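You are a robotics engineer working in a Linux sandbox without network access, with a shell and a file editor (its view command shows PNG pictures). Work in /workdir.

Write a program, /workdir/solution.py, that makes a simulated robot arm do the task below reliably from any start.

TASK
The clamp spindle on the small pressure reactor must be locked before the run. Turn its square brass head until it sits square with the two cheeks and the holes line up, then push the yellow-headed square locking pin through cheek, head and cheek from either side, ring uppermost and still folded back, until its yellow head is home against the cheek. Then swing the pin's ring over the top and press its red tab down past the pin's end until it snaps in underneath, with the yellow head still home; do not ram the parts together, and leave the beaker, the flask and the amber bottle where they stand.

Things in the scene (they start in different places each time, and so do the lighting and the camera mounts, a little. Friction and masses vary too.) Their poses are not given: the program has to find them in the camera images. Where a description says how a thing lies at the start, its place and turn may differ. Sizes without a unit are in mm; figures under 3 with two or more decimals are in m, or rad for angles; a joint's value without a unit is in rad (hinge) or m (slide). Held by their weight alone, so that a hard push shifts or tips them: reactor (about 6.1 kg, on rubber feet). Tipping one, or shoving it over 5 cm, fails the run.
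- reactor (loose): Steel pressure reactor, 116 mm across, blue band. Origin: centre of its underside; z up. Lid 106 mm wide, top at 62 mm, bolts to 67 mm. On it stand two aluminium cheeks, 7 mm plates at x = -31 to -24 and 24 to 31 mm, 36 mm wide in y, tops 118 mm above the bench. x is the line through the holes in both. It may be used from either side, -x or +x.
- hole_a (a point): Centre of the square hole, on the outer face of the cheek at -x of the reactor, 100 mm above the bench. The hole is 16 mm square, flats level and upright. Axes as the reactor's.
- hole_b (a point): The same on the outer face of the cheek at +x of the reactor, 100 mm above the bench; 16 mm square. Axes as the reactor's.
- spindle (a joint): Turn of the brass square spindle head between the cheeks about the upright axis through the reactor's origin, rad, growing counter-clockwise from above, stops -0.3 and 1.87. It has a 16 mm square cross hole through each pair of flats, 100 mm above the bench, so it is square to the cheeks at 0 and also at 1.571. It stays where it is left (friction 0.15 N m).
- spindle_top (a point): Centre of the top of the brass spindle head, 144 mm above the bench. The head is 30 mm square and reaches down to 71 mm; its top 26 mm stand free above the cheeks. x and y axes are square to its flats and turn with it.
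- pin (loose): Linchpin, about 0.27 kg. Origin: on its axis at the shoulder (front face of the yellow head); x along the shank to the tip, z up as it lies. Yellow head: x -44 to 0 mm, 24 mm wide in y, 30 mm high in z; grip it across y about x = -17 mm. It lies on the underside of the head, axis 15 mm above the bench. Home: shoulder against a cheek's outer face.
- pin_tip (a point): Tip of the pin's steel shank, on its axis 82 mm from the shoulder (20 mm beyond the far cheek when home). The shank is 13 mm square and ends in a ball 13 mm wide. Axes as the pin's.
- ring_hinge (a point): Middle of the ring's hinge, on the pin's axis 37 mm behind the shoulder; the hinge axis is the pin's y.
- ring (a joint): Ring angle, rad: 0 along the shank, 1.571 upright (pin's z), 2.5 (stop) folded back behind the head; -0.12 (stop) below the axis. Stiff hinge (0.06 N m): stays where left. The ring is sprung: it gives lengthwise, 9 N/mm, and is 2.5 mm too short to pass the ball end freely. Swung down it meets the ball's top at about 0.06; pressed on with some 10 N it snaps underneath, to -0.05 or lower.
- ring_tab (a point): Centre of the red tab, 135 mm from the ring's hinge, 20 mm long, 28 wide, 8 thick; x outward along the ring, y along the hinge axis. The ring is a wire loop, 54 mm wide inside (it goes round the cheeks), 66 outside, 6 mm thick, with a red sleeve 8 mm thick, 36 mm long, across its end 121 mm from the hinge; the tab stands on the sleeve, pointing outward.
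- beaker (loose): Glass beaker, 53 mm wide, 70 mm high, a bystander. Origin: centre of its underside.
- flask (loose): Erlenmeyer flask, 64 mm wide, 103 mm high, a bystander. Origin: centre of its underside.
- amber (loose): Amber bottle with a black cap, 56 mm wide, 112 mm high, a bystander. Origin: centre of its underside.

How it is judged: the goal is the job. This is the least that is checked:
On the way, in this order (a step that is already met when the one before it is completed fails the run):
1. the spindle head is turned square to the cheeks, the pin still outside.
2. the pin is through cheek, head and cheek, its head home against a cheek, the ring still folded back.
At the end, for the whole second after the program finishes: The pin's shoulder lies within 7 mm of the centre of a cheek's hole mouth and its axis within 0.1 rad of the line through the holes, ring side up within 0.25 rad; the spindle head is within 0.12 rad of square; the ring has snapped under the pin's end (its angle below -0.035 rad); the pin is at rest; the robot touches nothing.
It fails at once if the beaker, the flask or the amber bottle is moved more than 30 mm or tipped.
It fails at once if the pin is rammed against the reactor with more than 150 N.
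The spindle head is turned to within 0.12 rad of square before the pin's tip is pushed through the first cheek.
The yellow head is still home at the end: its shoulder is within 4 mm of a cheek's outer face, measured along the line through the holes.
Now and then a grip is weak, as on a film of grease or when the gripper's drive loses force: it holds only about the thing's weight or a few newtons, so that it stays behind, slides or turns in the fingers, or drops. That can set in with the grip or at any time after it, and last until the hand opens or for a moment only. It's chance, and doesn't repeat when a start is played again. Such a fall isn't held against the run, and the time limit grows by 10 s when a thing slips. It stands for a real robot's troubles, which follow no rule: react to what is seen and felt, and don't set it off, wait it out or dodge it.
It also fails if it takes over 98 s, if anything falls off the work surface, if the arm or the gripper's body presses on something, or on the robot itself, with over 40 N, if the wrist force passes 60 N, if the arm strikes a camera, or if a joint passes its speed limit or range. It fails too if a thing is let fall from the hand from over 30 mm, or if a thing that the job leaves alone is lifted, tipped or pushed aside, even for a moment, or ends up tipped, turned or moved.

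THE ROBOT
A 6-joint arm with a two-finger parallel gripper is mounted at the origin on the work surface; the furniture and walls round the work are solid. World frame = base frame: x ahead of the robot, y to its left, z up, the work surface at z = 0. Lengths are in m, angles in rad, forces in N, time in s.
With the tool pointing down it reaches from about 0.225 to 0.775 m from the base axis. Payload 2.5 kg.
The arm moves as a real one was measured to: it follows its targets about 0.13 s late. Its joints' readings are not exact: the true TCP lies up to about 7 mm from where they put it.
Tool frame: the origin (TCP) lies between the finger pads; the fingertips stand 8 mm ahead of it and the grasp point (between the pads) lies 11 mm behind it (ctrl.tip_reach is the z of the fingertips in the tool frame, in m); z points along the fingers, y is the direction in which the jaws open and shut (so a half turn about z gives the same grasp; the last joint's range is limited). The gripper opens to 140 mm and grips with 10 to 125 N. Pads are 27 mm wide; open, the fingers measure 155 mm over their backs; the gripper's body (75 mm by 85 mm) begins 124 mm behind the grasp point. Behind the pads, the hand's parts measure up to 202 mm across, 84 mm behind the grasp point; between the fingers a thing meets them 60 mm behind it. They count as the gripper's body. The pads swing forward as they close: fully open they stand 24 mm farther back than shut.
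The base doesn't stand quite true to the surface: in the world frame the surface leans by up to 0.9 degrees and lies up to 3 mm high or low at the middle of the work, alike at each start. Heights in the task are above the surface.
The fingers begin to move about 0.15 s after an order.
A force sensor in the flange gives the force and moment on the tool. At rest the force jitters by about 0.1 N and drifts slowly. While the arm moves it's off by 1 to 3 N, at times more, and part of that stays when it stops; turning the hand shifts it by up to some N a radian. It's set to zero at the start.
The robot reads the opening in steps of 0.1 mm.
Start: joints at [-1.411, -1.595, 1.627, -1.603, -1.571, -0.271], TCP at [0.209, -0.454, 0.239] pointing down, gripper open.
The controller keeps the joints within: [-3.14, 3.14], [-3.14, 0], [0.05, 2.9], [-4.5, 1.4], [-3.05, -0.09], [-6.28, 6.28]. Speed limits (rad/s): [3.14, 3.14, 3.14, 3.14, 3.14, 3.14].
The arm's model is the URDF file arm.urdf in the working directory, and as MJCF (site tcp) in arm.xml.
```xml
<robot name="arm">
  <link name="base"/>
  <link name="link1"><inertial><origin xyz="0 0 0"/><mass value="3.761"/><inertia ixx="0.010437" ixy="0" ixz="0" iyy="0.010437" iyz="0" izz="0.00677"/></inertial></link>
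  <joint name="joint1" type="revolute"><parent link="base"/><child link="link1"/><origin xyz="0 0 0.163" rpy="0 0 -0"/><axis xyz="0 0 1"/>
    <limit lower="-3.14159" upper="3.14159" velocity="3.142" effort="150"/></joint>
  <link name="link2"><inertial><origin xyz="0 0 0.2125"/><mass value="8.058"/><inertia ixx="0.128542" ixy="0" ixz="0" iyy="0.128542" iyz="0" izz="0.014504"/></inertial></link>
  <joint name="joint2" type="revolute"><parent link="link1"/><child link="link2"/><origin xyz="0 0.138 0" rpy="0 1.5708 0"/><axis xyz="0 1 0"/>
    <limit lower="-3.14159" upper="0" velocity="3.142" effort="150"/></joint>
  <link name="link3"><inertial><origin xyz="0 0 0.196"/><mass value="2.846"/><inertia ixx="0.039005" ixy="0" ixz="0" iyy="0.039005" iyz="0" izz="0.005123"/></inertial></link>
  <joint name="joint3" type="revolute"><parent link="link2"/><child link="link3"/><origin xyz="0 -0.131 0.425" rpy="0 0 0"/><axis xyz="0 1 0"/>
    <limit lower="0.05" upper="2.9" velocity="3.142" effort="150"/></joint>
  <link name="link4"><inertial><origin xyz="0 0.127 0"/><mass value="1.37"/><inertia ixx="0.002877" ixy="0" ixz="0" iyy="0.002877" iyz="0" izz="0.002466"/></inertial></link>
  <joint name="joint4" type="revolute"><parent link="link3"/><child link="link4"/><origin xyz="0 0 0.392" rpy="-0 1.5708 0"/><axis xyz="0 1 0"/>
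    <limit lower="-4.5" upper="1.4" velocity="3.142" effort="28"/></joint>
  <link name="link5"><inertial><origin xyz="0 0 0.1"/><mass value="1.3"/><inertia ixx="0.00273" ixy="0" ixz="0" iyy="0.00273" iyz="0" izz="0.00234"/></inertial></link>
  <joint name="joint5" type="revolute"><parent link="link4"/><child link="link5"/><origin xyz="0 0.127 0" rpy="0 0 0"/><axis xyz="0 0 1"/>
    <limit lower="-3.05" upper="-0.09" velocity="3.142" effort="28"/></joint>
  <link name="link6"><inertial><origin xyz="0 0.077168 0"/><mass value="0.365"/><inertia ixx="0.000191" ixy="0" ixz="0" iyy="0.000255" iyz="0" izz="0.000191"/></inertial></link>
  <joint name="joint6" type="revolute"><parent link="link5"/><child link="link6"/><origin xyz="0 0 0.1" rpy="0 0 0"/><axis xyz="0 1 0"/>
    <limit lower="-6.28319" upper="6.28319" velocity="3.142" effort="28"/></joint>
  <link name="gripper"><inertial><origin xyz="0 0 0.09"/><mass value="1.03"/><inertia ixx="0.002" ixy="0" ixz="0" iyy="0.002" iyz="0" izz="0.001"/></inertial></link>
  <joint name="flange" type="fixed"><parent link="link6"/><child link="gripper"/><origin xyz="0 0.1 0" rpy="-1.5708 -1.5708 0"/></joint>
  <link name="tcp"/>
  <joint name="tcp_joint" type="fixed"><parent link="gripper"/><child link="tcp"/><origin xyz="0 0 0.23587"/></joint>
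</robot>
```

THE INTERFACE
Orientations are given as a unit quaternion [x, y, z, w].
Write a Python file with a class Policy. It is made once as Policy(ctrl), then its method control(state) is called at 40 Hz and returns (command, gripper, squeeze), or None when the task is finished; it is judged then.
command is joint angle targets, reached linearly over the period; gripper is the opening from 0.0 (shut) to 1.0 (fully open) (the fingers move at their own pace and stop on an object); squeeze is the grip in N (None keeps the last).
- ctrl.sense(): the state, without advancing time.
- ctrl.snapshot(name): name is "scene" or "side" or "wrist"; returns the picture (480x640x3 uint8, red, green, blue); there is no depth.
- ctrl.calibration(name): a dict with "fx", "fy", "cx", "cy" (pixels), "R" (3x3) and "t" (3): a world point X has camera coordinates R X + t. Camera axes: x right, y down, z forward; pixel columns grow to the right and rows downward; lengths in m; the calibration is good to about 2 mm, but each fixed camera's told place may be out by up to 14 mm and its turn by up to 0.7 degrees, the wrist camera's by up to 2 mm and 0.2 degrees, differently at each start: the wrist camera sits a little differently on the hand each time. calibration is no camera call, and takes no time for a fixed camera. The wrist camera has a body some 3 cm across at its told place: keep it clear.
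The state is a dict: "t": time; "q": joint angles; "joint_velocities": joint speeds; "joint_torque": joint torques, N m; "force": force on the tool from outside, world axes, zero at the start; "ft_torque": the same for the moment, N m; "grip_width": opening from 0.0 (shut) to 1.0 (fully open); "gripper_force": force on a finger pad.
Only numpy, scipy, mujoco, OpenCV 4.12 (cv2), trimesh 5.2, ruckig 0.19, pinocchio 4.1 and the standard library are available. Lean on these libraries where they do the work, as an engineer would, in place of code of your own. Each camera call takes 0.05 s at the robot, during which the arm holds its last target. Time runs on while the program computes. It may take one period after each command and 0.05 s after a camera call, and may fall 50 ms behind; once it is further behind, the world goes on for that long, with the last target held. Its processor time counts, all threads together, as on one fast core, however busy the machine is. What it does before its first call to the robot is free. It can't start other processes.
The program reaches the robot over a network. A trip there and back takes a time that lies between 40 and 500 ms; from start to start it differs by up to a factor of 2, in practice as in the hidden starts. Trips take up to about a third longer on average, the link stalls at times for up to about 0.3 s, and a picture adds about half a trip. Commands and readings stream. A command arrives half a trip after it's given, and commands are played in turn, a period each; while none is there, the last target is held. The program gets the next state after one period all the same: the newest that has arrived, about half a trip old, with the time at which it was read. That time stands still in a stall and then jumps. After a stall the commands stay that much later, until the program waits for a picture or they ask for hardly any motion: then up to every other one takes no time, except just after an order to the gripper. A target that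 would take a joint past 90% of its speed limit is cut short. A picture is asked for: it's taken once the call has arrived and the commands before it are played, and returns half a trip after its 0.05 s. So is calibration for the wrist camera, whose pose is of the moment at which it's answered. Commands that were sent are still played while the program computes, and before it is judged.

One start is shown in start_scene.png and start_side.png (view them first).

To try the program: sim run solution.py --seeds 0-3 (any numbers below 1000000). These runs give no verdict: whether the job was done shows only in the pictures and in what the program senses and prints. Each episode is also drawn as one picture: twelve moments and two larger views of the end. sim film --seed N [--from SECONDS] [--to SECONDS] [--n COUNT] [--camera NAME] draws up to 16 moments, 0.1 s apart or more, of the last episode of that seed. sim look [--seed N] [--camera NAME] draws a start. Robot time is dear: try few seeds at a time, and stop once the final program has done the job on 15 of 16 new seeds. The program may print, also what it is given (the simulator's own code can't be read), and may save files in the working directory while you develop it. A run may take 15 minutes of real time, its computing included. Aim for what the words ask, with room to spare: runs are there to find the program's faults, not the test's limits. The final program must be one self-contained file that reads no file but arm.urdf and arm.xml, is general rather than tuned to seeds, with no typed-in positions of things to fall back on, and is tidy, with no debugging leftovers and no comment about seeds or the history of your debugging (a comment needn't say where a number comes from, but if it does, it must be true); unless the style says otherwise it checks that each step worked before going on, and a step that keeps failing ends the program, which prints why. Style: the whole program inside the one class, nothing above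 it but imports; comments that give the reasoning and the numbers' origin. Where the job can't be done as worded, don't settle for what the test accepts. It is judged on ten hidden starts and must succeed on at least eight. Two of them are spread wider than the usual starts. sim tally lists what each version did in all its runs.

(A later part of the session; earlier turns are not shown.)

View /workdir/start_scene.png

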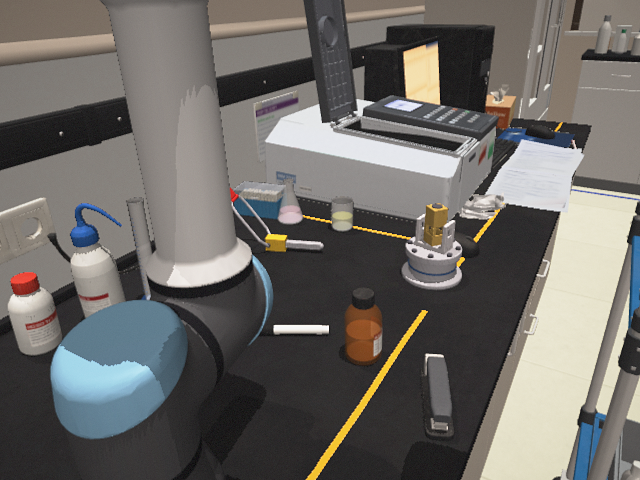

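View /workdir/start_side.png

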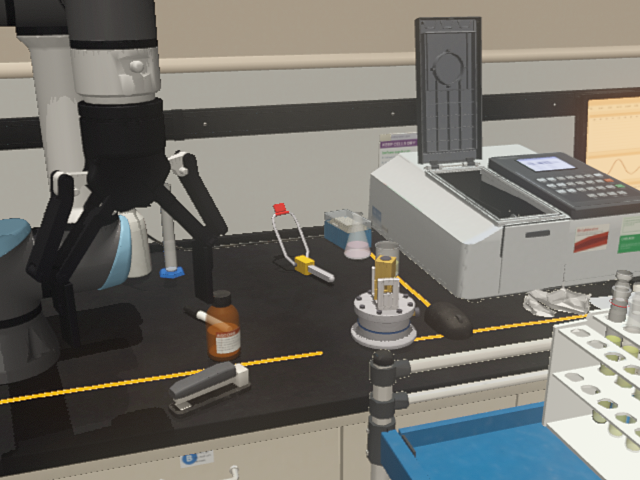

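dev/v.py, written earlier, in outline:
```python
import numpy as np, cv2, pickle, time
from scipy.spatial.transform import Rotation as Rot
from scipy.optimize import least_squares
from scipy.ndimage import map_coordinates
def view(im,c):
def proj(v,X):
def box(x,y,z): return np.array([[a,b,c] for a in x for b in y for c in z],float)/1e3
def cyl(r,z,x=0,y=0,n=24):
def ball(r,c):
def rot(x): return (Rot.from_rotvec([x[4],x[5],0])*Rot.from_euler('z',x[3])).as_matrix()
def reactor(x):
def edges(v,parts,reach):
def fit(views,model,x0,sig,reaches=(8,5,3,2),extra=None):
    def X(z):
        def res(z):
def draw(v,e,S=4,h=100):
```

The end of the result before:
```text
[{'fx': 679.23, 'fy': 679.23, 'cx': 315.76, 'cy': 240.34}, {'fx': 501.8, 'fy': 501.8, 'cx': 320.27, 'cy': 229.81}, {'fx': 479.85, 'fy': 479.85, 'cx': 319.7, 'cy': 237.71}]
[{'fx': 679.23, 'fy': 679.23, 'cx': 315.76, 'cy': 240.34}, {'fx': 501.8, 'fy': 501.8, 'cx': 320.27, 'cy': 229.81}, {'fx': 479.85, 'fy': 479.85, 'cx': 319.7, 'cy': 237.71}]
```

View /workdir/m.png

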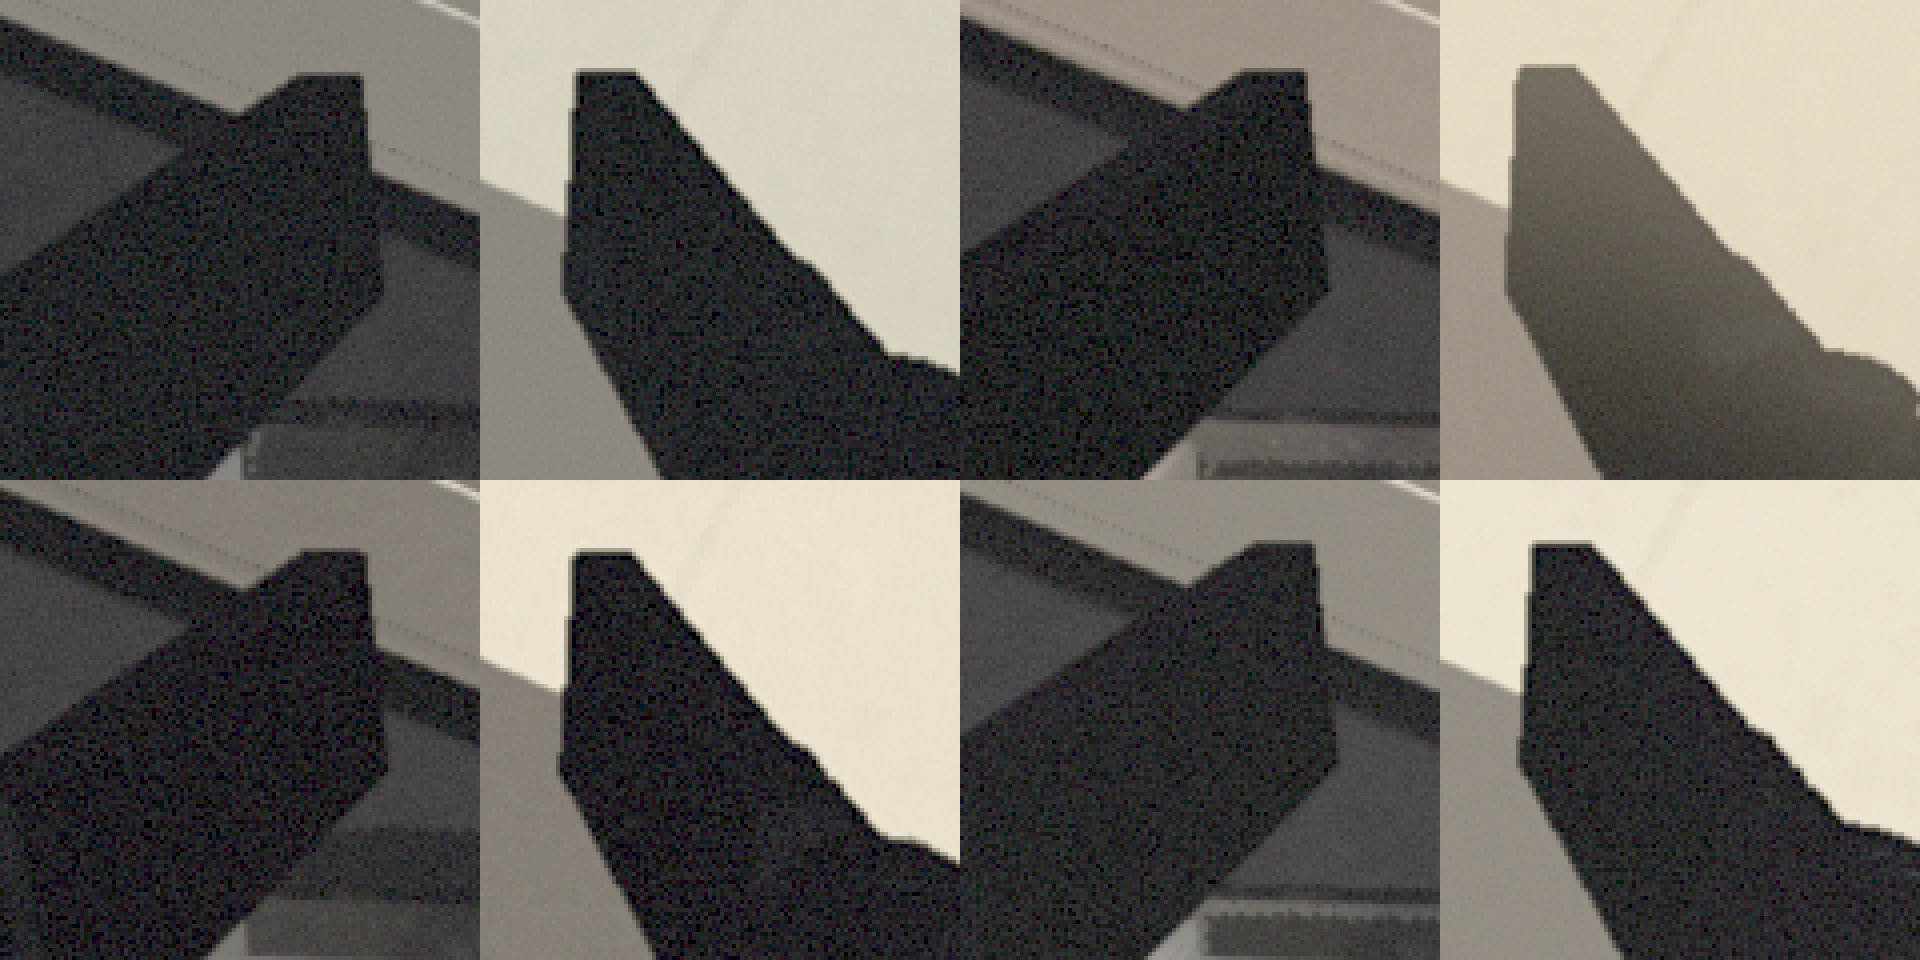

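```bash
cd /workdir; cat > dev/v3.py <<'E'
import sys; sys.path.insert(0,'dev')
from v import *
Rt=Rot.from_rotvec([-0.1828,-0.1817,1.5633]).as_matrix(); C=np.array([76.07,21.218,-216.18])/1e3
c=dict(fx=479.85,fy=479.85,cx=319.7,cy=237.71,R=Rt.T,t=-Rt.T@C)
def fingers(x):
    d=x[4:]*1e3; R=Rot.from_euler('z',x[3]).as_matrix()
    return [(box((-d[0],d[0]),(s*70,s*d[1]),(-16,-50))@R.T+x[:3],-METAL,0) for s in (-1,1)]
ims=[]
for i in range(15,23):
    v=view(cv2.imread(f'pics/look_{i}.png')[...,::-1].copy(),c)
    x,q,m,E=fit([v],fingers,[0,0,0,0,.0135,.0765],[.003,.003,.003,.01,.002,.002]); print(x*1e3,q,m)
    x,q,m,E=fit([v],fingers,[0,0,0,0,.0135,.0765],[.003,.003,.003,.01,0,0]); print('   ',x*1e3,q,m)
    im=cv2.resize(v['im'][240:400,0:520,::-1],None,fx=3,fy=3)
    for p in E[0][0][:,3:5]: cv2.circle(im,tuple(((p-(0,240)+.5)*3).astype(int).tolist()),1,(255,0,255),-1)
    ims.append(im)
mont(ims[:2],1)
E
python dev/v3.py
```

View /workdir/m.png

```text
[  -1.4756    0.4909   -1.8704   -1.9173   12.9224   76.7434 -119.7308] 0.39919354838709675 0.10619646114287488
    [ -1.6317   0.4471  -1.4281  -5.4049  13.5     76.5    355.486 ] 0.36 0.24894437981565312
[-1.2434 -1.3861 -1.242  -2.2185 13.0533 76.8041 53.0617] 0.3562753036437247 0.11134699051824057
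    [ -1.4123  -1.3533  -1.2333  -3.6864  13.5     76.5    254.4554] 0.356 0.3244264306210265
[-1.7768  0.4375 -0.6455  1.4999 13.1097 76.5516  9.2759] 0.3902439024390244 0.13731442194901303
    [ -1.9976   0.4501  -0.3608   0.728   13.5     76.5    352.369 ] 0.3870967741935484 0.21492172816045918
[ -0.3116   0.0215  -2.0083   0.1022  12.96    76.7241 -49.5392] 0.3967611336032389 0.10500390965430026
    [ -0.3945  -0.0619  -1.442   -3.0302  13.5     76.5    471.9291] 0.32669322709163345 0.2419049517334142
[  0.1124   0.0617   0.351   -1.6346  13.0783  76.486  -14.6621] 0.24686192468619247 0.18146452129139454
    [ -0.1676   0.0575   0.6653  -3.3653  13.5     76.5    297.671 ] 0.38461538461538464 0.2458902642195363
[  1.1362   0.5893  -0.3203   2.9799  12.9896  76.6167 -47.187 ] 0.47540983606557374 0.11438110750132358
    [  1.088    0.4936   0.3477   1.2971  13.5     76.5    595.4687] 0.38306451612903225 0.21907529340600307
[ -0.5654   0.6305  -2.6154  -0.013   12.942   76.7535 -55.7981] 0.38306451612903225 0.11853581855755
    [ -0.5336   0.5378  -1.9081  -1.3809  13.5     76.5    544.0666] 0.3055555555555556 0.21643576508773565
[ -0.5449  -0.3804  -1.5701  -0.1461  13.0371  76.5967 -54.2792] 0.3765182186234818 0.12344824162943385
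    [ -0.7453  -0.3869  -1.2697  -1.4806  13.5     76.5    359.1139] 0.396 0.1952468073162666
```

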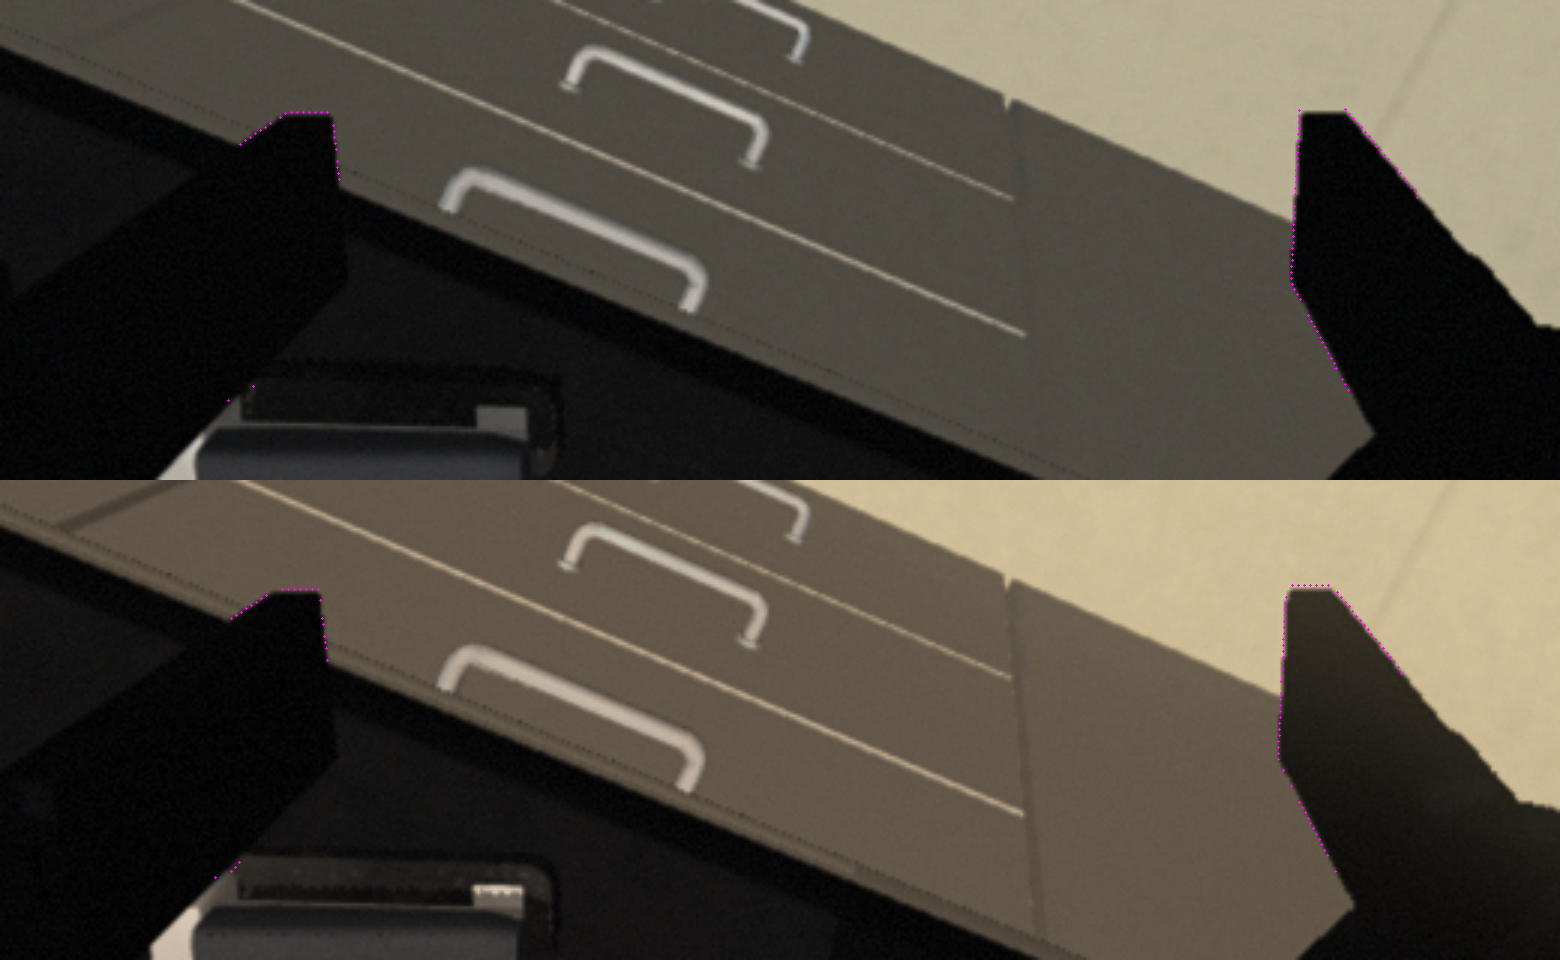

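```bash
cd /workdir; cat > solution.py <<'E'
import itertools
from types import SimpleNamespace

import cv2
import mujoco
import numpy as np
from ruckig import InputParameter, Ruckig, Trajectory
from scipy.optimize import least_squares
from scipy.spatial.transform import Rotation


class Policy:
    """Squares the spindle, pushes the linchpin home and snaps its ring shut."""

    DT = 0.025
    STROKE = 0.140
    DARK, METAL, YELLOW, RED = np.vstack([np.zeros(3), np.eye(3)])
    HOLE_HEIGHT, CHEEK, SHANK, HINGE, RING_BACK = 0.100, 0.031, 0.082, -0.037, 2.5
    DOWN = np.diag([1.0, -1.0, -1.0, 1.0])
    GRIP_X = -0.017
    CLEAR = 0.175

    class Failed(Exception):
        """A step cannot be done; the program ends."""

    class Slipped(Exception):
        """The pin has moved in the fingers or left them."""

    def __init__(self, ctrl):
        cv2.setNumThreads(1)
        self.arm = mujoco.MjModel.from_xml_path("arm.xml")
        self.arm_data = mujoco.MjData(self.arm)
        self.shapes = self.build_shapes()
        self.ctrl = ctrl
        self.state = ctrl.sense()
        self.q = np.array(self.state["q"])
        self.goal = self.tool_pose(self.q)
        self.opening, self.squeeze = self.STROKE, 30.0
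        self.reactor = self.pin = self.held = None
        self.image_shift = {"scene": np.zeros(2), "side": np.zeros(2)}
        self.steps = self.job()

    def control(self, state):
        self.state = state
        try:
            next(self.steps)
        except StopIteration:
            return None
        except self.Failed as reason:
            print(f"Stopped at {state['t']:.1f} s: {reason}")
            return None
        return self.q, self.opening / self.STROKE, self.squeeze

    def note(self, *a):
        pass

    # ------------------------------------------------------------------ the job

    def job(self):
        self.calibrate_wrist()
        yield from self.find_reactor()
        yield from self.square_spindle()
        yield from self.seat_pin()
        yield from self.close_ring()

    def find_reactor(self):
        fixed = [self.picture("side"), self.picture("scene")]
        guesses = []
        for view in fixed:
            for ray in self.rays(view, self.YELLOW, 0.014):
                foot = self.at_height(ray, 0.122) - (0, 0, 0.122)
                if self.in_reach(foot):
                    things = [self.thing("reactor", self.frame(foot, yaw), 0.8) for yaw in np.arange(6) * np.pi / 6]
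                    guesses.append(max(((sum(self.match(v, t, 20)[0] for v in fixed), t) for t in things), key=lambda g: g[0]))
        self.note("guesses", [(round(s, 2), t.pose[:2, 3]) for s, t in guesses])
        for _, guess in sorted(guesses, key=lambda g: -g[0])[:2]:
            stand = self.facing(guess.pose, self.goal[:3, 0])
            yield from self.move(stand @ self.frame((-0.06, 0.02, 0.22)) @ self.DOWN)
            top = yield from self.look()
            reactor = self.align_reactor(top, guess)
            if reactor.quality < 0.45:
                continue
            stand = self.facing(reactor.pose, self.goal[:3, 0])
            yield from self.move(stand @ self.frame((-0.09, 0.02, 0.19), pitch=-0.4) @ self.DOWN)
            slant = yield from self.look()
            turns = [self.thing("reactor", reactor.pose @ self.frame(yaw=a), reactor.angle - a) for a in np.arange(4) * np.pi / 4]
            scores = [[self.match(v, t, 20)[0] for v in fixed + [slant]] for t in turns]
            self.note("turns", np.array(scores).T)
            self.reactor = self.fit([top, slant], turns[np.argmax(np.sum(scores, axis=1))], [0.005] * 3 + [0.02, 0.02, 0.1, 0.1])
            for view in fixed:
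                self.image_shift[view.name] = self.match(view, self.reactor, 25)[1]
            self.note("shift", self.image_shift)
            return
        raise self.Failed("the reactor was not found in the pictures")

    def align_reactor(self, view, guess):
        turned = [self.thing("reactor", guess.pose @ self.frame(yaw=a), guess.angle) for a in np.arange(-3, 4) * np.pi / 28]
        best = self.best_match(view, turned, 45)
        best = self.best_match(view, [self.thing("reactor", best.pose, a) for a in np.arange(8) * np.pi / 16], 6)
        return self.fit([view], best, [0.01] * 3 + [0.02, 0.02, 0.2, 0.3])

    def square_spindle(self):
        for attempt in range(5):
            error = (self.reactor.angle + np.pi / 4) % (np.pi / 2) - np.pi / 4
            self.note("spindle", error)
            if abs(error) < 0.035:
                return
            if attempt == 4:
                raise self.Failed(f"the spindle stays {error:.2f} rad out of square")
            stand = self.facing(self.reactor.pose, self.goal[:3, 0])
            hand = lambda z, yaw: stand @ self.frame((0, 0, z), yaw) @ self.DOWN
            self.opening = 0.055
            yield from self.move(hand(self.CLEAR, error))
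            yield from self.fingers(0.055)
            if (yield from self.move(hand(0.132, error), speed=0.06, limit=15)):
                yield from self.fingers(0.0, 25)
                self.note("spindle grip", self.width(), self.state["gripper_force"])
                yield from self.move(hand(0.132, 0), turn=0.7, limit=30, give=np.diag([1, 1, 0]))
                yield from self.settle()
                yield from self.fingers(0.055)
            yield from self.move(hand(self.CLEAR + 0.01, 0))
            yield from self.fingers(self.STROKE)
            above = yield from self.look()
            yield from self.move(stand @ self.frame((-0.072, 0.02, self.CLEAR + 0.01)) @ self.DOWN)
            top = yield from self.look()
            guess = self.best_match(top, [self.thing("reactor", self.reactor.pose, a) for a in np.arange(8) * np.pi / 16], 10)
            self.reactor = self.fit([above, top], guess, [0.005] * 3 + [0.02, 0.02, 0.1, 0.2])

    def seat_pin(self):
        yield from self.find_pin()
        self.hole = self.facing(self.reactor.pose, self.pin.pose[:3, 0]) @ self.frame((-self.CHEEK, 0, self.HOLE_HEIGHT))
        rest = self.pin.pose
        yield from self.grip_pin()
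        yield from self.carry_pin()
        yield from self.insert_pin()
        yield from self.release()
        yield from self.inspect()

    def find_pin(self):
        views = [self.picture("side"), self.picture("scene")]
        guess = self.search_pin(views)
        level = self.frame(guess.pose[:3, 3] * (1, 1, 0), self.heading(guess.pose))
        views = []
        for x, z in ((-0.085, 0.21), (self.GRIP_X, 0.16)):
            yield from self.move(level @ self.frame((x, 0, z)) @ self.DOWN)
            views.append((yield from self.look()))
        turned = [self.thing("pin", guess.pose @ self.frame(yaw=a), guess.angle) for a in np.arange(-4, 5) * 0.05]
        pin = self.fit(views, self.best_match(views[0], turned, 30), [0.01] * 3 + [0.2] * 4, [self.reactor], (12, 8, 5, 3, 2))
        bench = self.reactor.pose
        local = np.linalg.inv(bench) @ pin.pose
        if local[2, 2] > np.cos(0.09) and abs(local[2, 3] - 0.015) < 0.008:
            flat = bench @ self.frame((*local[:2, 3], 0.015), self.heading(local))
            pin = self.fit(views, self.thing("pin", flat, pin.angle), [0.005] * 3 + [0, 0, 0.05, 0.1], [self.reactor])
        self.pin = pin

    def search_pin(self, views):
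        spots = []
        for colour, size, height in ((self.YELLOW, 0.014, 0.018), (self.RED, 0.005, 0.096)):
            rays = [self.rays(view, colour, size) for view in views]
            points = [self.at_height(ray, height) for ray in itertools.chain(*rays)]
            spots.append([p for p in points if self.in_reach(p, 0.15)])
        guesses = []
        for head, tab in itertools.product(*spots):
            if 0.09 < np.linalg.norm((head - tab)[:2]) < 0.16:
                pose = self.frame((*head[:2], 0.015), np.arctan2(*(head - tab)[1::-1])) @ self.frame((0.022, 0, 0))
                pin = self.thing("pin", pose, self.RING_BACK)
                guesses.append((sum(self.match(v, pin, 10)[0] for v in views), pin))
        self.note("pin guesses", [(round(s, 2), t.pose[:2, 3]) for s, t in guesses])
        if not guesses:
            raise self.Failed("the pin was not found in the pictures")
        return max(guesses, key=lambda g: g[0])[1]

    def grip_pin(self):
        grasp = self.pin.pose @ self.frame((self.GRIP_X, 0, -0.001)) @ self.DOWN
        self.opening = 0.042
        yield from self.move(grasp @ self.frame((0, 0, -0.13)))
        yield from self.fingers(0.042)
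        yield from self.move(grasp @ self.frame((0, 0, -0.035)))
        yield from self.move(grasp, speed=0.05, limit=12)
        yield from self.settle()
        yield from self.fingers(0.0, 45)
        self.note("pin grip", self.width(), self.state["gripper_force"], self.state["force"])
        self.held = np.linalg.inv(grasp) @ self.pin.pose
        yield from self.check_grip()

    def check_grip(self):
        view = yield from self.look()
        hand = self.tool_pose(self.state["q"])
        expected = self.thing("pin", hand @ self.held, self.pin.angle)
        others = [self.reactor, self.hand_shape()]
        for spread in ([0.01, 0.001, 0.01, 0, 0.2, 0.01, 0], [0.003, 0.001, 0.003, 0, 0, 0.01, 0]):
            seen = self.fit([view], expected, spread, others)
        self.picture("scene"), self.picture("side")
        return view, seen

    def carry_pin(self):
        to_hand = np.linalg.inv(self.held)
        yield from self.move(self.frame((0, 0, 0.02)) @ self.goal, speed=0.1)
        yield from self.check_grip()
        yield from self.move(self.frame((0, 0, 0.13)) @ self.goal)
        yield from self.move(self.hole @ self.frame((-self.SHANK - 0.045, 0, 0.065)) @ to_hand)
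        yield from self.check_grip()
        yield from self.move(self.hole @ self.frame((-self.SHANK - 0.008, 0, 0)) @ to_hand)
        view, seen = yield from self.check_grip()
        self.fit([view], self.reactor, [0.002] * 3 + [0] * 4, [seen, self.hand_shape()])

    def insert_pin(self):
        to_hand = np.linalg.inv(self.held)
        across = self.hole[:3, 1:3] @ self.hole[:3, 1:3].T
        start = self.hole @ self.frame((-self.SHANK - 0.008, 0, 0)) @ to_hand
        zero = self.state["force"].copy()
        for travel, speed in ((0.018, 0.008), (0.025, 0.015), (0.043, 0.02), (0.007, 0.004)):
            done = yield from self.move(self.goal @ self.frame((travel, 0, 0)), speed=speed, limit=12, give=across, zero=zero)
            self.note("insert", done, (np.linalg.inv(start) @ self.goal)[:3, 3] * 1e3, self.hole[:3, :3].T @ (self.state["force"] - zero))
            if not done:
                break
        yield from self.check_grip()

    def release(self):
        yield from self.fingers(0.042)
        self.held = None
        yield from self.move(self.goal @ self.frame((0, 0, -0.11)))

    def inspect(self):
        self.opening = self.STROKE
        views = []
        for x, z in ((-0.06, 0.135), (0.03, 0.12)):
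            yield from self.move(self.hole @ self.frame((x, 0, z)) @ self.DOWN)
            yield from self.fingers(self.STROKE)
            views.append((yield from self.look()))
        self.picture("scene"), self.picture("side")
        self.reactor = self.fit(views, self.reactor, [0.003] * 3 + [0, 0, 0.03, 0.03], [self.thing("pin", self.hole, self.pin.angle)])
        self.hole = self.facing(self.reactor.pose, self.hole[:3, 0]) @ self.frame((-self.CHEEK, 0, self.HOLE_HEIGHT))
        self.pin = self.fit(views, self.thing("pin", self.hole, self.pin.angle), [0.005, 0.002, 0.002, 0.05, 0.05, 0.03, 0.2], [self.reactor])

    def close_ring(self):
        self.opening = 0.0
        path = [self.pusher(a) for a in np.linspace(2.58, 0.14, 60)]
        yield from self.move(self.frame((0, 0, 0.06)) @ path[0])
        yield from self.fingers(0.0, 30)
        yield from self.move(path[0], speed=0.1, limit=10)
        yield from self.follow(path, speed=0.09, limit=15)
        yield from self.settle()
        done = yield from self.follow([self.pusher(a) for a in np.linspace(0.14, -0.135, 10)], speed=0.012, limit=30)
        self.note("press", done)
        yield from self.settle()
        self.picture("scene"), self.picture("side")
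        yield from self.move(self.goal @ self.frame((0, 0, -0.12)))
        self.pin.angle = -0.08
        yield from self.inspect()

    def pusher(self, angle):
        c, s = np.cos(angle), np.sin(angle)
        if angle > np.pi / 2:
            x, z = 0.145 * c - 0.004 * s, 0.145 * s + 0.004 * c - np.interp(angle, (np.pi / 2, 2.5), (0.011, 0.018))
        else:
            r = np.interp(angle, (-0.13, 0.15, 0.6), (0.157, 0.152, 0.134))
            x, z = r * c - 0.004 * s, min(r, 0.145 if s > 0 else 0.130) * s + 0.004 * c
        return self.hole @ self.frame((self.HINGE + x - 0.0135, 0, z + self.ctrl.tip_reach)) @ self.DOWN

    # ------------------------------------------------------------------ geometry

    @staticmethod
    def frame(position=(0, 0, 0), yaw=0.0, pitch=0.0):
        pose = np.eye(4)
        pose[:3, :3] = Rotation.from_euler("ZY", (yaw, pitch)).as_matrix()
        pose[:3, 3] = position
        return pose

    @staticmethod
    def heading(pose):
        return np.arctan2(pose[1, 0], pose[0, 0])

    def facing(self, pose, direction):
        return pose if pose[:3, 0] @ direction > 0 else pose @ self.frame(yaw=np.pi)

    @staticmethod
    def in_reach(point, margin=0.0):
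        return 0.225 - margin < np.hypot(*point[:2]) < 0.775 + margin

    # ------------------------------------------------------------------ motion

    def tool_pose(self, q):
        self.arm_data.qpos[:] = q
        mujoco.mj_kinematics(self.arm, self.arm_data)
        pose = np.eye(4)
        pose[:3, :3] = self.arm_data.site_xmat[0].reshape(3, 3)
        pose[:3, 3] = self.arm_data.site_xpos[0]
        return pose

    def aim(self, pose):
        q, jacobian = self.q.copy(), np.zeros((6, 6))
        for _ in range(10):
            now = self.tool_pose(q)
            error = np.r_[pose[:3, 3] - now[:3, 3], Rotation.from_matrix(pose[:3, :3] @ now[:3, :3].T).as_rotvec()]
            if np.abs(error).max() < 1e-5:
                break
            mujoco.mj_comPos(self.arm, self.arm_data)
            mujoco.mj_jacSite(self.arm, self.arm_data, jacobian[:3], jacobian[3:], 0)
            q += np.linalg.solve(jacobian, error)
        low, high = self.arm.jnt_range.T
        if np.abs(error).max() > 1e-4 or (q < low).any() or (q > high).any() or np.abs(q - self.q).max() > 2.8 * self.DT:
            raise self.Failed(f"the arm cannot reach {pose[:3, 3].round(3)}")
        self.q, self.goal = q, pose

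    def move(self, pose, **how):
        return (yield from self.follow([pose], **how))

    def follow(self, poses, speed=0.3, turn=1.3, limit=None, give=None, zero=None):
        poses = np.array([self.goal, *poses])
        shifts = np.diff(poses[:, :3, 3], axis=0)
        turns = Rotation.from_matrix(poses[1:, :3, :3] @ poses[:-1, :3, :3].transpose(0, 2, 1)).as_rotvec()
        spans = np.maximum(np.linalg.norm(shifts, axis=1) / speed, np.linalg.norm(turns, axis=1) / turn) + 1e-6
        ends = np.cumsum(spans)
        request, profile = InputParameter(1), Trajectory(1)
        request.target_position = [ends[-1]]
        request.max_velocity, request.max_acceleration, request.max_jerk = [1.0], [4.0], [30.0]
        Ruckig(1).calculate(request, profile)
        zero = self.state["force"].copy() if zero is None else zero
        yielded = np.zeros(3)
        for t in np.arange(self.DT, profile.duration + self.DT, self.DT):
            force = self.state["force"] - zero
            size = np.linalg.norm(force)
            if limit and size > limit:
                self.aim(self.tool_pose(self.state["q"]))
                return False
            if give is not None:
                side = give @ force
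                yielded += side * max(0, 1 - 2.5 / (np.linalg.norm(side) + 1e-9)) * 1.5e-4 * self.DT
            s = profile.at_time(min(t, profile.duration))[0][0]
            k = min(np.searchsorted(ends, s), len(ends) - 1)
            part = 1 - (ends[k] - s) / spans[k]
            pose = poses[k].copy()
            pose[:3, :3] = Rotation.from_rotvec(part * turns[k]).as_matrix() @ pose[:3, :3]
            pose[:3, 3] += part * shifts[k] + yielded
            self.aim(pose)
            yield
        return True

    def settle(self):
        start = self.state["t"]
        while self.state["t"] < start + 1.5:
            yield
            still = np.abs(self.state["joint_velocities"]).max() < 0.006
            if still and (np.abs(self.state["q"] - self.q).max() < 3e-4 or self.state["t"] > start + 0.6):
                return

    def width(self):
        return self.state["grip_width"] * self.STROKE

    def fingers(self, opening, squeeze=None):
        self.opening, self.squeeze = opening, squeeze or self.squeeze
        start = since = self.state["t"]
        last = self.width()
        while abs(self.width() - opening) > 0.0015 and (self.state["t"] < start + 0.6 or self.state["t"] < since + 0.2):
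            yield
            if abs(self.width() - last) > 0.0003:
                since, last = self.state["t"], self.width()

    # ------------------------------------------------------------------ models

    @staticmethod
    def box(x, y, z):
        return np.array(list(itertools.product(x, y, z))) / 1000

    @staticmethod
    def cylinder(radius, z, x=0, y=0, sides=24):
        angles = np.arange(sides) * 2 * np.pi / sides
        return np.array([(x + radius * np.cos(a), y + radius * np.sin(a), h) for h in z for a in angles]) / 1000

    @staticmethod
    def capsule(radius, *centres, points=50):
        z = 1 - (2 * np.arange(points) + 1) / points
        a = np.arange(points) * np.pi * (3 - np.sqrt(5))
        sphere = np.c_[np.sqrt(1 - z * z) * np.cos(a), np.sqrt(1 - z * z) * np.sin(a), z] * radius * (1 + 1.5 / points)
        return np.vstack([sphere + c for c in centres]) / 1000

    @staticmethod
    def shape(fixed, hinged=(), pivot=(0, 0, 0), axis=(0, 0, 1)):
        solids = [*fixed, *hinged]
        bounds = np.cumsum([0] + [len(s[0]) for s in solids])
        return SimpleNamespace(points=np.vstack([s[0] for s in solids]), first_hinged=bounds[len(fixed)],
                               solids=[(a, b, *s[1:]) for a, b, s in zip(bounds, bounds[1:], solids)],
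                               pivot=np.array(pivot), axis=np.array(axis))

    def build_shapes(self):
        box, cylinder, capsule = self.box, self.cylinder, self.capsule
        bolts = (np.arange(8) + 0.5) * np.pi / 4
        reactor = [(cylinder(58, (0, 8), sides=48), self.METAL, 0), (cylinder(46, (8, 50)), self.METAL, 0),
                   (cylinder(53, (50, 62), sides=48), self.METAL, 0),
                   *[(cylinder(4.65, (62, 67), 45.7 * np.cos(a), 45.7 * np.sin(a), 16), self.DARK, 1) for a in bolts],
                   *[(box((24 * s, 31 * s), (-18, 18), (62, 118)), self.METAL, 3) for s in (-1, 1)],
                   (cylinder(9.7, (144, 146)), self.DARK, 4)]
        spindle = [(box((-15, 15), (-15, 15), (71, 144)), self.YELLOW, 3)]
        pin = [(box((-44, 0), (-12, 12), (-15, 15)), self.YELLOW, 3), (box((0, 75.5), (-6.5, 6.5), (-6.5, 6.5)), self.METAL, 2),
               (capsule(6.5, (75.5, 0, 0), points=150), self.METAL, 3)]
        ring = [(box((88, 108), (-14, 14), (-4, 4)), self.RED, 3), (cylinder(4, (-18, 18), 84)[:, (0, 2, 1)], self.RED, 3)]
        wire = [(0, 15), (24, 30), (100, 30), (116, 26), (121, 18)]
        for s, ends in itertools.product((-1, 1), itertools.pairwise(wire)):
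            ring.append((capsule(3, *[(r - 37, s * y, 0) for r, y in ends]), self.METAL, 3))
        tips = [(box((-13, 13), (70 * s, 76.7 * s), (-16, -50)), -self.METAL, 0) for s in (-1, 1)]
        return {"reactor": self.shape(reactor, spindle), "pin": self.shape(pin, ring, (self.HINGE, 0, 0), (0, -1, 0)),
                "fingertips": self.shape(tips)}

    def hand_shape(self):
        half = self.width() * 500
        tip = 8 - 24 * (self.width() / self.STROKE) ** 2.4
        solids = []
        for s in (-1, 1):
            solids += [(self.box((-14, 14), (s * half, s * (half + 8)), (tip, tip - 70)), self.DARK, 5),
                       (self.box((-19, 19), (s * half, s * (half + 35)), (tip - 65, tip - 120)), self.DARK, 5)]
        return SimpleNamespace(shape=self.shape(solids), pose=self.tool_pose(self.state["q"]), angle=0.0)

    def thing(self, name, pose, angle=0.0):
        return SimpleNamespace(name=name, shape=self.shapes[name], pose=pose, angle=angle, quality=0.0)

    @staticmethod
    def corners(thing):
        shape = thing.shape
        points = shape.points.copy()
        hinge = Rotation.from_rotvec(shape.axis * thing.angle).as_matrix()
        points[shape.first_hinged:] = (points[shape.first_hinged:] - shape.pivot) @ hinge.T + shape.pivot
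        return points @ thing.pose[:3, :3].T + thing.pose[:3, 3]

    # ------------------------------------------------------------------ vision

    def calibrate_wrist(self):
        self.lenses = {name: self.ctrl.calibration(name) for name in ("scene", "side", "wrist")}
        self.mount = np.linalg.inv(self.goal) @ self.told_pose("wrist")
        tips = self.fit([self.picture("wrist")], self.thing("fingertips", self.goal), [0.002] * 3 + [0, 0, 0.003, 0])
        if tips.quality > 0.15:
            self.mount = np.linalg.inv(tips.pose) @ self.told_pose("wrist")

    def told_pose(self, name):
        pose = np.eye(4)
        pose[:3, :3], pose[:3, 3] = self.lenses[name]["R"], self.lenses[name]["t"]
        return np.linalg.inv(pose)

    def look(self):
        yield from self.settle()
        return self.picture("wrist")

    def picture(self, name):
        image = self.ctrl.snapshot(name)
        self.state = self.ctrl.sense()
        r, g, b = cv2.split(image.astype(np.float32))
        colours = cv2.merge([np.minimum(g, b), np.maximum(np.minimum(r, g) - b, 0), np.maximum(r - 1.5 * g, 0)])
        lens = self.lenses[name]
        pose = self.tool_pose(self.state["q"]) @ self.mount if name == "wrist" else self.told_pose(name)
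        return SimpleNamespace(name=name, image=image, colours=colours, pose=pose, focal=np.array([lens["fx"], lens["fy"]]),
                               centre=np.array([lens["cx"], lens["cy"]]) + self.image_shift.get(name, 0))

    @staticmethod
    def project(view, points):
        local = (points - view.pose[:3, 3]) @ view.pose[:3, :3]
        return local[:, :2] / np.maximum(local[:, 2:], 0.02) * view.focal + view.centre

    def rays(self, view, colour, size):
        strength = view.colours @ colour
        mask = (strength > 50) & (strength > 0.7 * view.colours.max(axis=2))
        side = max(2, round(size * view.focal[0] * -view.pose[2, 2] / view.pose[2, 3]))
        mask = cv2.morphologyEx(mask.astype(np.uint8), cv2.MORPH_OPEN, np.ones((side, side), np.uint8))
        centres = cv2.connectedComponentsWithStats(mask)[3][1:]
        directions = np.c_[(centres - view.centre) / view.focal, np.ones(len(centres))] @ view.pose[:3, :3].T
        return [(view.pose[:3, 3], d / np.linalg.norm(d)) for d in directions if d[2] < -0.05]

    @staticmethod
    def at_height(ray, z):
        origin, direction = ray
        return origin + direction * (z - origin[2]) / direction[2]

    def paint(self, view, things):
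        solids = []
        for thing in things:
            points = self.corners(thing)
            pixels = self.project(view, points)
            for a, b, colour, layer in thing.shape.solids:
                hull = a + cv2.convexHull(pixels[a:b].astype(np.float32), returnPoints=False)[:, 0]
                distance = np.linalg.norm(points[a:b].mean(axis=0) - view.pose[:3, 3])
                solids.append(SimpleNamespace(hull=hull, outline=pixels[hull], colour=colour, order=(layer, -distance)))
        labels = np.zeros(view.colours.shape[:2], np.uint8)
        for k, solid in sorted(enumerate(solids, 1), key=lambda s: s[1].order):
            cv2.fillConvexPoly(labels, np.rint(solid.outline * 16).astype(np.int32), k, shift=4)
        return labels, np.array([self.DARK] + [s.colour for s in solids], np.float32), solids

    def match(self, view, thing, reach):
        labels, palette, _ = self.paint(view, [thing])
        x, y, w, h = cv2.boundingRect(cv2.dilate(labels, np.ones((7, 7), np.uint8)))
        if w * h < 200:
            return 0.0, np.zeros(2)
        window = cv2.getRectSubPix(view.image, (w + 2 * reach, h + 2 * reach), (x + (w - 1) / 2, y + (h - 1) / 2))
        rows = np.clip(np.arange(y - reach, y + h + reach), 0, labels.shape[0] - 1)
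        columns = np.clip(np.arange(x - reach, x + w + reach), 0, labels.shape[1] - 1)
        window = np.minimum(view.colours[np.ix_(rows, columns)], 120)
        scores = cv2.matchTemplate(window, palette[labels[y:y + h, x:x + w]], cv2.TM_CCOEFF_NORMED)
        _, score, _, place = cv2.minMaxLoc(scores)
        return score, np.array(place, float) - reach

    def best_match(self, view, things, reach):
        (_, shift), thing = max(((self.match(view, t, reach), t) for t in things), key=lambda m: m[0][0])
        depth = (self.corners(thing).mean(axis=0) - view.pose[:3, 3]) @ view.pose[:3, 2]
        offset = view.pose[:3, :2] @ (shift / view.focal * depth)
        sight = thing.pose[:3, 3] - view.pose[:3, 3]
        return self.thing(thing.name, self.frame(offset - sight * offset[2] / sight[2]) @ thing.pose, thing.angle)

    def edges(self, view, thing, others, reach):
        labels, palette, solids = self.paint(view, [thing, *others])
        samples = []
        for k, solid in enumerate(solids[:len(thing.shape.solids)], 1):
            sides = np.roll(solid.outline, -1, axis=0) - solid.outline
            lengths = np.linalg.norm(sides, axis=1)
            ends = np.cumsum(lengths)
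            along = np.arange(1, ends[-1], 2.0)
            i = np.searchsorted(ends, along)
            part = 1 - (ends[i] - along) / lengths[i]
            samples.append(np.c_[solid.outline[i] + part[:, None] * sides[i], sides[i, ::-1] * (1, -1) / lengths[i, None],
                                 solid.hull[i], np.roll(solid.hull, -1)[i], part, np.full(len(i), k)])
        samples = np.vstack(samples)
        samples = samples[((samples[:, :2] > 4) & (samples[:, :2] < np.array(labels.shape[::-1]) - 5)).all(axis=1)]
        label_at = lambda d: labels[tuple(np.rint(samples[:, :2] + d * samples[:, 2:4]).astype(int).T[::-1])]
        contrast = palette[samples[:, 7].astype(int)] - palette[label_at(2)]
        visible = (label_at(-1.5) == samples[:, 7]) & contrast.any(axis=1)
        samples, contrast = samples[visible], contrast[visible]
        if not len(samples):
            return None
        pixels, normals = samples[:, :2], samples[:, 2:4]
        steps = np.arange(-reach - 1, reach + 1.1, 0.5)
        grid = (pixels[:, None] + steps[:, None] * normals[:, None]).astype(np.float32)
        profile = (cv2.remap(view.colours, grid, None, cv2.INTER_LINEAR, borderMode=cv2.BORDER_REPLICATE) * contrast[:, None]).sum(axis=2)
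        drop, steps = profile[:, :-4] - profile[:, 4:], steps[2:-2]
        peak = np.clip((drop * np.exp(-0.5 * (steps / reach) ** 2)).argmax(axis=1), 1, len(steps) - 2)
        before, top, after = (drop[np.arange(len(peak)), peak + d] for d in (-1, 0, 1))
        found = (top > 20) & (top >= before) & (top >= after)
        offset = steps[peak] + 0.25 * (before - after) / np.minimum(before - 2 * top + after, -1e-6)
        return SimpleNamespace(view=view, expected=len(found), pixels=(pixels + offset[:, None] * normals)[found],
                               normals=normals[found], ends=samples[found, 4:6].astype(int), part=samples[found, 6:7],
                               polarity=np.sign(contrast[found] @ (1, 2, 4)))

    def fit(self, views, guess, spread, others=(), reaches=(8, 5, 3, 2)):
        spread = np.r_[spread, 0.3]
        free = np.flatnonzero(spread)

        def unpack(z):
            x = np.zeros(8)
            x[free] = z * spread[free]
            step = np.eye(4)
            step[:3, :3], step[:3, 3] = Rotation.from_rotvec(x[3:6]).as_matrix(), x[:3]
            return self.thing(guess.name, guess.pose @ step, guess.angle + x[6]), x[7]

        def misfit(z, outlines):
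            thing, bleed = unpack(z)
            points, errors = self.corners(thing), [0.5 * z]
            for o in outlines:
                pixels = self.project(o.view, points)
                model = pixels[o.ends[:, 0]] * (1 - o.part) + pixels[o.ends[:, 1]] * o.part
                errors.append(((model - o.pixels) * o.normals).sum(axis=1) + bleed * o.polarity)
            return np.concatenate(errors)

        z = np.zeros(len(free))
        for reach in reaches:
            outlines = [o for view in views if (o := self.edges(view, unpack(z)[0], others, reach))]
            result = least_squares(misfit, z, loss="cauchy", f_scale=reach / 4, max_nfev=8, args=(outlines,))
            z = result.x
        thing = unpack(z)[0]
        thing.quality = (np.abs(result.fun[len(z):]) < 1).sum() / max(sum(o.expected for o in outlines), 50)
        return thing
E
cat > dev/wrap.py <<'E'

import pickle as _pk, os as _os, time as _tm
_Base=Policy
class Policy(_Base):
    def __init__(s,ctrl):
        np.set_printoptions(precision=3,suppress=True,linewidth=200)
        s.rec=dict(views=[],fits=[],log=[],notes=[]); s.pics={}
        super().__init__(ctrl)
    def note(s,*a):
        print('%5.1f'%s.state['t'],*a); s.rec['notes'].append((s.state['t'],a[0]))
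    def picture(s,name):
        v=super().picture(name); v.id=len(s.rec['views'])
        s.rec['views'].append(dict(name=name,image=s._img,pose=v.pose,focal=v.focal,centre=v.centre,t=s.state['t'],state=s.state)); return v
    def fit(s,views,guess,spread,others=(),*a,**k):
        r=super().fit(views,guess,spread,others,*a,**k); d=np.linalg.inv(guess.pose)@r.pose
        s.rec['fits'].append(dict(views=[v.id for v in views],name=r.name,pose=r.pose,angle=r.angle,gpose=guess.pose,gangle=guess.angle,spread=spread,others=[(getattr(o,'name','hand'),o.pose,o.angle) for o in others]))
        print('%5.1f   fit#%d %s v%s q=%.2f at %s yaw %.3f tilt %s ang %.3f | d %s %s'%(s.state['t'],len(s.rec['fits'])-1,r.name,[v.id for v in views],r.quality,(r.pose[:3,3]*1e3).round(1),s.heading(r.pose),r.pose[:2,2],r.angle,(d[:3,3]*1e3).round(1),Rotation.from_matrix(d[:3,:3]).as_rotvec()))
        return r
    def control(s,st):
        if not hasattr(s,'_w'):
            s._w=1; c=s.ctrl
            class C:
                tip_reach=c.tip_reach; sense=staticmethod(c.sense); calibration=staticmethod(c.calibration)
                @staticmethod
                def snapshot(n): s._img=c.snapshot(n); return s._img
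            s.ctrl=C
        try: r=super().control(st)
        except Exception:
            import traceback; print(traceback.format_exc()); r=None
        s.rec['log'].append((st,s.goal.copy(),s.opening))
        if r is None:
            s.rec['lenses']=s.lenses; s.rec['hole']=getattr(s,'hole',None); s.rec['mount']=s.mount
            n='data/r_%06d.pk'%(abs(s.lenses['side']['t'][0]*1e7)%1e6); _pk.dump(s.rec,open(n,'wb')); print('saved',n)
        return r
E
cat > dev/go.sh <<'E'
#!/bin/bash
cd /workdir; cat solution.py dev/wrap.py $2 > dev_run.py; sim run dev_run.py --seeds $1
E
chmod +x dev/go.sh; dev/go.sh 0
```

```text
seed 0: ran (57.05 s, 1.56 s of it while the program computed)
  peaks (forces smoothed over 0.04 s; joint_speed as a share of its limit): {'wrist_N': 6.87, 'joint_speed': 0.37}
  printed:
      0.2   fit#0 fingertips v[0] q=0.41 at [ 207.7 -453.2  241.1] yaw -1.138 tilt [-0.  0.] ang 0.000 | d [-1.5  0.5 -1.9] [ 0.    -0.    -0.002]
      0.5 guesses [(1.3, array([ 0.522, -0.065])), (0.33, array([ 0.44 , -0.032])), (0.57, array([ 0.493, -0.149])), (0.56, array([ 0.291, -0.282])), (0.24, array([0.364, 0.112]))]
      3.7   fit#1 reactor v[3] q=0.80 at [531.8 -52.9  -0.5] yaw 1.231 tilt [-0.004 -0.011] ang 1.057 | d [ 0.3  0.1 -0.5] [-0.    -0.012 -0.04 ]
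      5.1 turns [[0.761 0.611 0.594 0.608]
     [0.668 0.612 0.547 0.533]
     [0.838 0.813 0.822 0.811]]
      5.1   fit#2 reactor v[3, 4] q=0.80 at [531.5 -52.7  -0.9] yaw 1.232 tilt [-0.003 -0.012] ang 1.057 | d [ 0.1  0.3 -0.4] [ 0.001 -0.001  0.001]
      5.1 shift {'scene': array([2., 0.]), 'side': array([-5.,  3.])}
      5.1 spindle -0.5134871433868462
      7.8 spindle grip 0.028899 25.22003084421158
     12.5   fit#3 reactor v[5, 6] q=0.88 at [531.5 -52.8  -1.3] yaw 1.231 tilt [-0.003 -0.009] ang -0.003 | d [-0.1 -0.  -0.4] [-0.001  0.003 -0.001]
     12.5 spindle -0.002908386867242485
     12.9 pin guesses [(1.18, array([0.527, 0.235])), (1.08, array([0.526, 0.234])), (1.17, array([0.527, 0.232])), (1.07, array([0.526, 0.232]))]
     16.1   fit#4 pin v[9, 10] q=0.76 at [526.2 230.4  18.5] yaw -1.276 tilt [-0.011  0.014] ang 2.455 | d [ 0.1 -0.7  3.5] [ 0.007 -0.016 -0.009]
     16.1   fit#5 pin v[9, 10] q=0.76 at [526.2 230.6  17.7] yaw -1.274 tilt [-0.003 -0.009] ang 2.475 | d [-0.1  0.1  1.4] [-0.     0.     0.001]
     19.9 pin grip 0.0234 14.209808707237244 [1.352 0.338 0.916]
     20.1   fit#6 pin v[11] q=0.73 at [526.3 230.5  18.7] yaw -1.277 tilt [-0.008  0.007] ang 2.475 | d [0.1 0.  0.9] [-0.    -0.017 -0.003]
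     20.1   fit#7 pin v[11] q=0.71 at [526.3 230.4  18.6] yaw -1.275 tilt [-0.003 -0.009] ang 2.475 | d [ 0.2 -0.   0.8] [-0.    -0.    -0.001]
     21.6   fit#8 pin v[14] q=0.42 at [523.9 231.2  38.4] yaw -1.281 tilt [-0.033  0.093] ang 2.475 | d [-1.2 -2.   0.8] [ 0.    -0.107 -0.006]
     21.6   fit#9 pin v[14] q=0.56 at [524.6 230.9  35.2] yaw -1.276 tilt [-0.002 -0.009] ang 2.475 | d [-0.7 -1.4 -2.4] [-0.    -0.    -0.002]
     24.6   fit#10 pin v[17] q=0.00 at [581.4  95.7 163.4] yaw -1.912 tilt [-0.011 -0.033] ang 2.475 | d [-0.2 -2.6 -1.8] [-0.     0.025 -0.001]
     24.6   fit#11 pin v[17] q=0.00 at [581.2  95.6 165. ] yaw -1.912 tilt [-0.003 -0.009] ang 2.475 | d [-0.  -2.7 -0.2] [-0.    -0.    -0.001]
     26.3   fit#12 pin v[20] q=0.01 at [571.6  60.4  99.9] yaw -1.911 tilt [-0.003 -0.009] ang 2.475 | d [ 0.  0. -0.] [ 0. -0.  0.]
     26.3   fit#13 pin v[20] q=0.01 at [571.8  60.3 100.2] yaw -1.909 tilt [-0.003 -0.009] ang 2.475 | d [-0.   0.3  0.3] [0.    0.    0.002]
     26.7   fit#14 reactor v[20] q=0.74 at [531.2 -52.7   0.9] yaw 1.231 tilt [-0.003 -0.009] ang -0.003 | d [0.1 0.3 2.2] [ 0.  0. -0.]
     29.3 insert True [18.  0. -0.] [ 0.04   0.021 -1.356]
     31.4 insert True [43.  0. -0.] [-0.03  -0.089 -1.337]
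     33.9 insert True [86.  0. -0.] [ 0.505 -0.138 -0.743]
     36.1 insert True [93.  0. -0.] [ 0.078 -0.254 -0.087]
     36.4   fit#15 pin v[23] q=0.16 at [541.9 -23.1 102.8] yaw -1.912 tilt [-0.003 -0.01 ] ang 2.475 | d [-4.5 -0.2  3.8] [ 0.     0.001 -0.002]
     36.4   fit#16 pin v[23] q=0.20 at [541.4 -23.1  99.8] yaw -1.896 tilt [-0.003 -0.009] ang 2.475 | d [-4.3 -0.6  0.8] [0.    0.    0.014]
     40.7   fit#17 reactor v[26, 27] q=0.80 at [531.7 -52.8  -1.6] yaw 1.231 tilt [-0.003 -0.009] ang 0.000 | d [ 0.  -0.2 -0.3] [0. 0. 0.]
     40.7   fit#18 pin v[26, 27] q=0.01 at [540.6 -21.3  88.1] yaw -1.882 tilt [-0.038 -0.004] ang 2.366 | d [ -2.5  -2.2 -10.7] [0.035 0.007 0.028]
     51.1 press True
     55.5   fit#19 reactor v[32, 33] q=0.80 at [531.8 -52.8  -1.5] yaw 1.232 tilt [-0.003 -0.009] ang 0.002 | d [-0. -0.  0.] [ 0. -0.  0.]
     55.5   fit#20 pin v[32, 33] q=0.08 at [542.  -25.4  97.6] yaw -1.903 tilt [ 0.037 -0.25 ] ang 0.031 | d [ 0.8  0.5 -1.2] [-0.116  0.217  0.02 ]
    saved data/r_770536.pk
seed 0 drawn, picture: /workdir/pics/film_4_0.png
1 run
```

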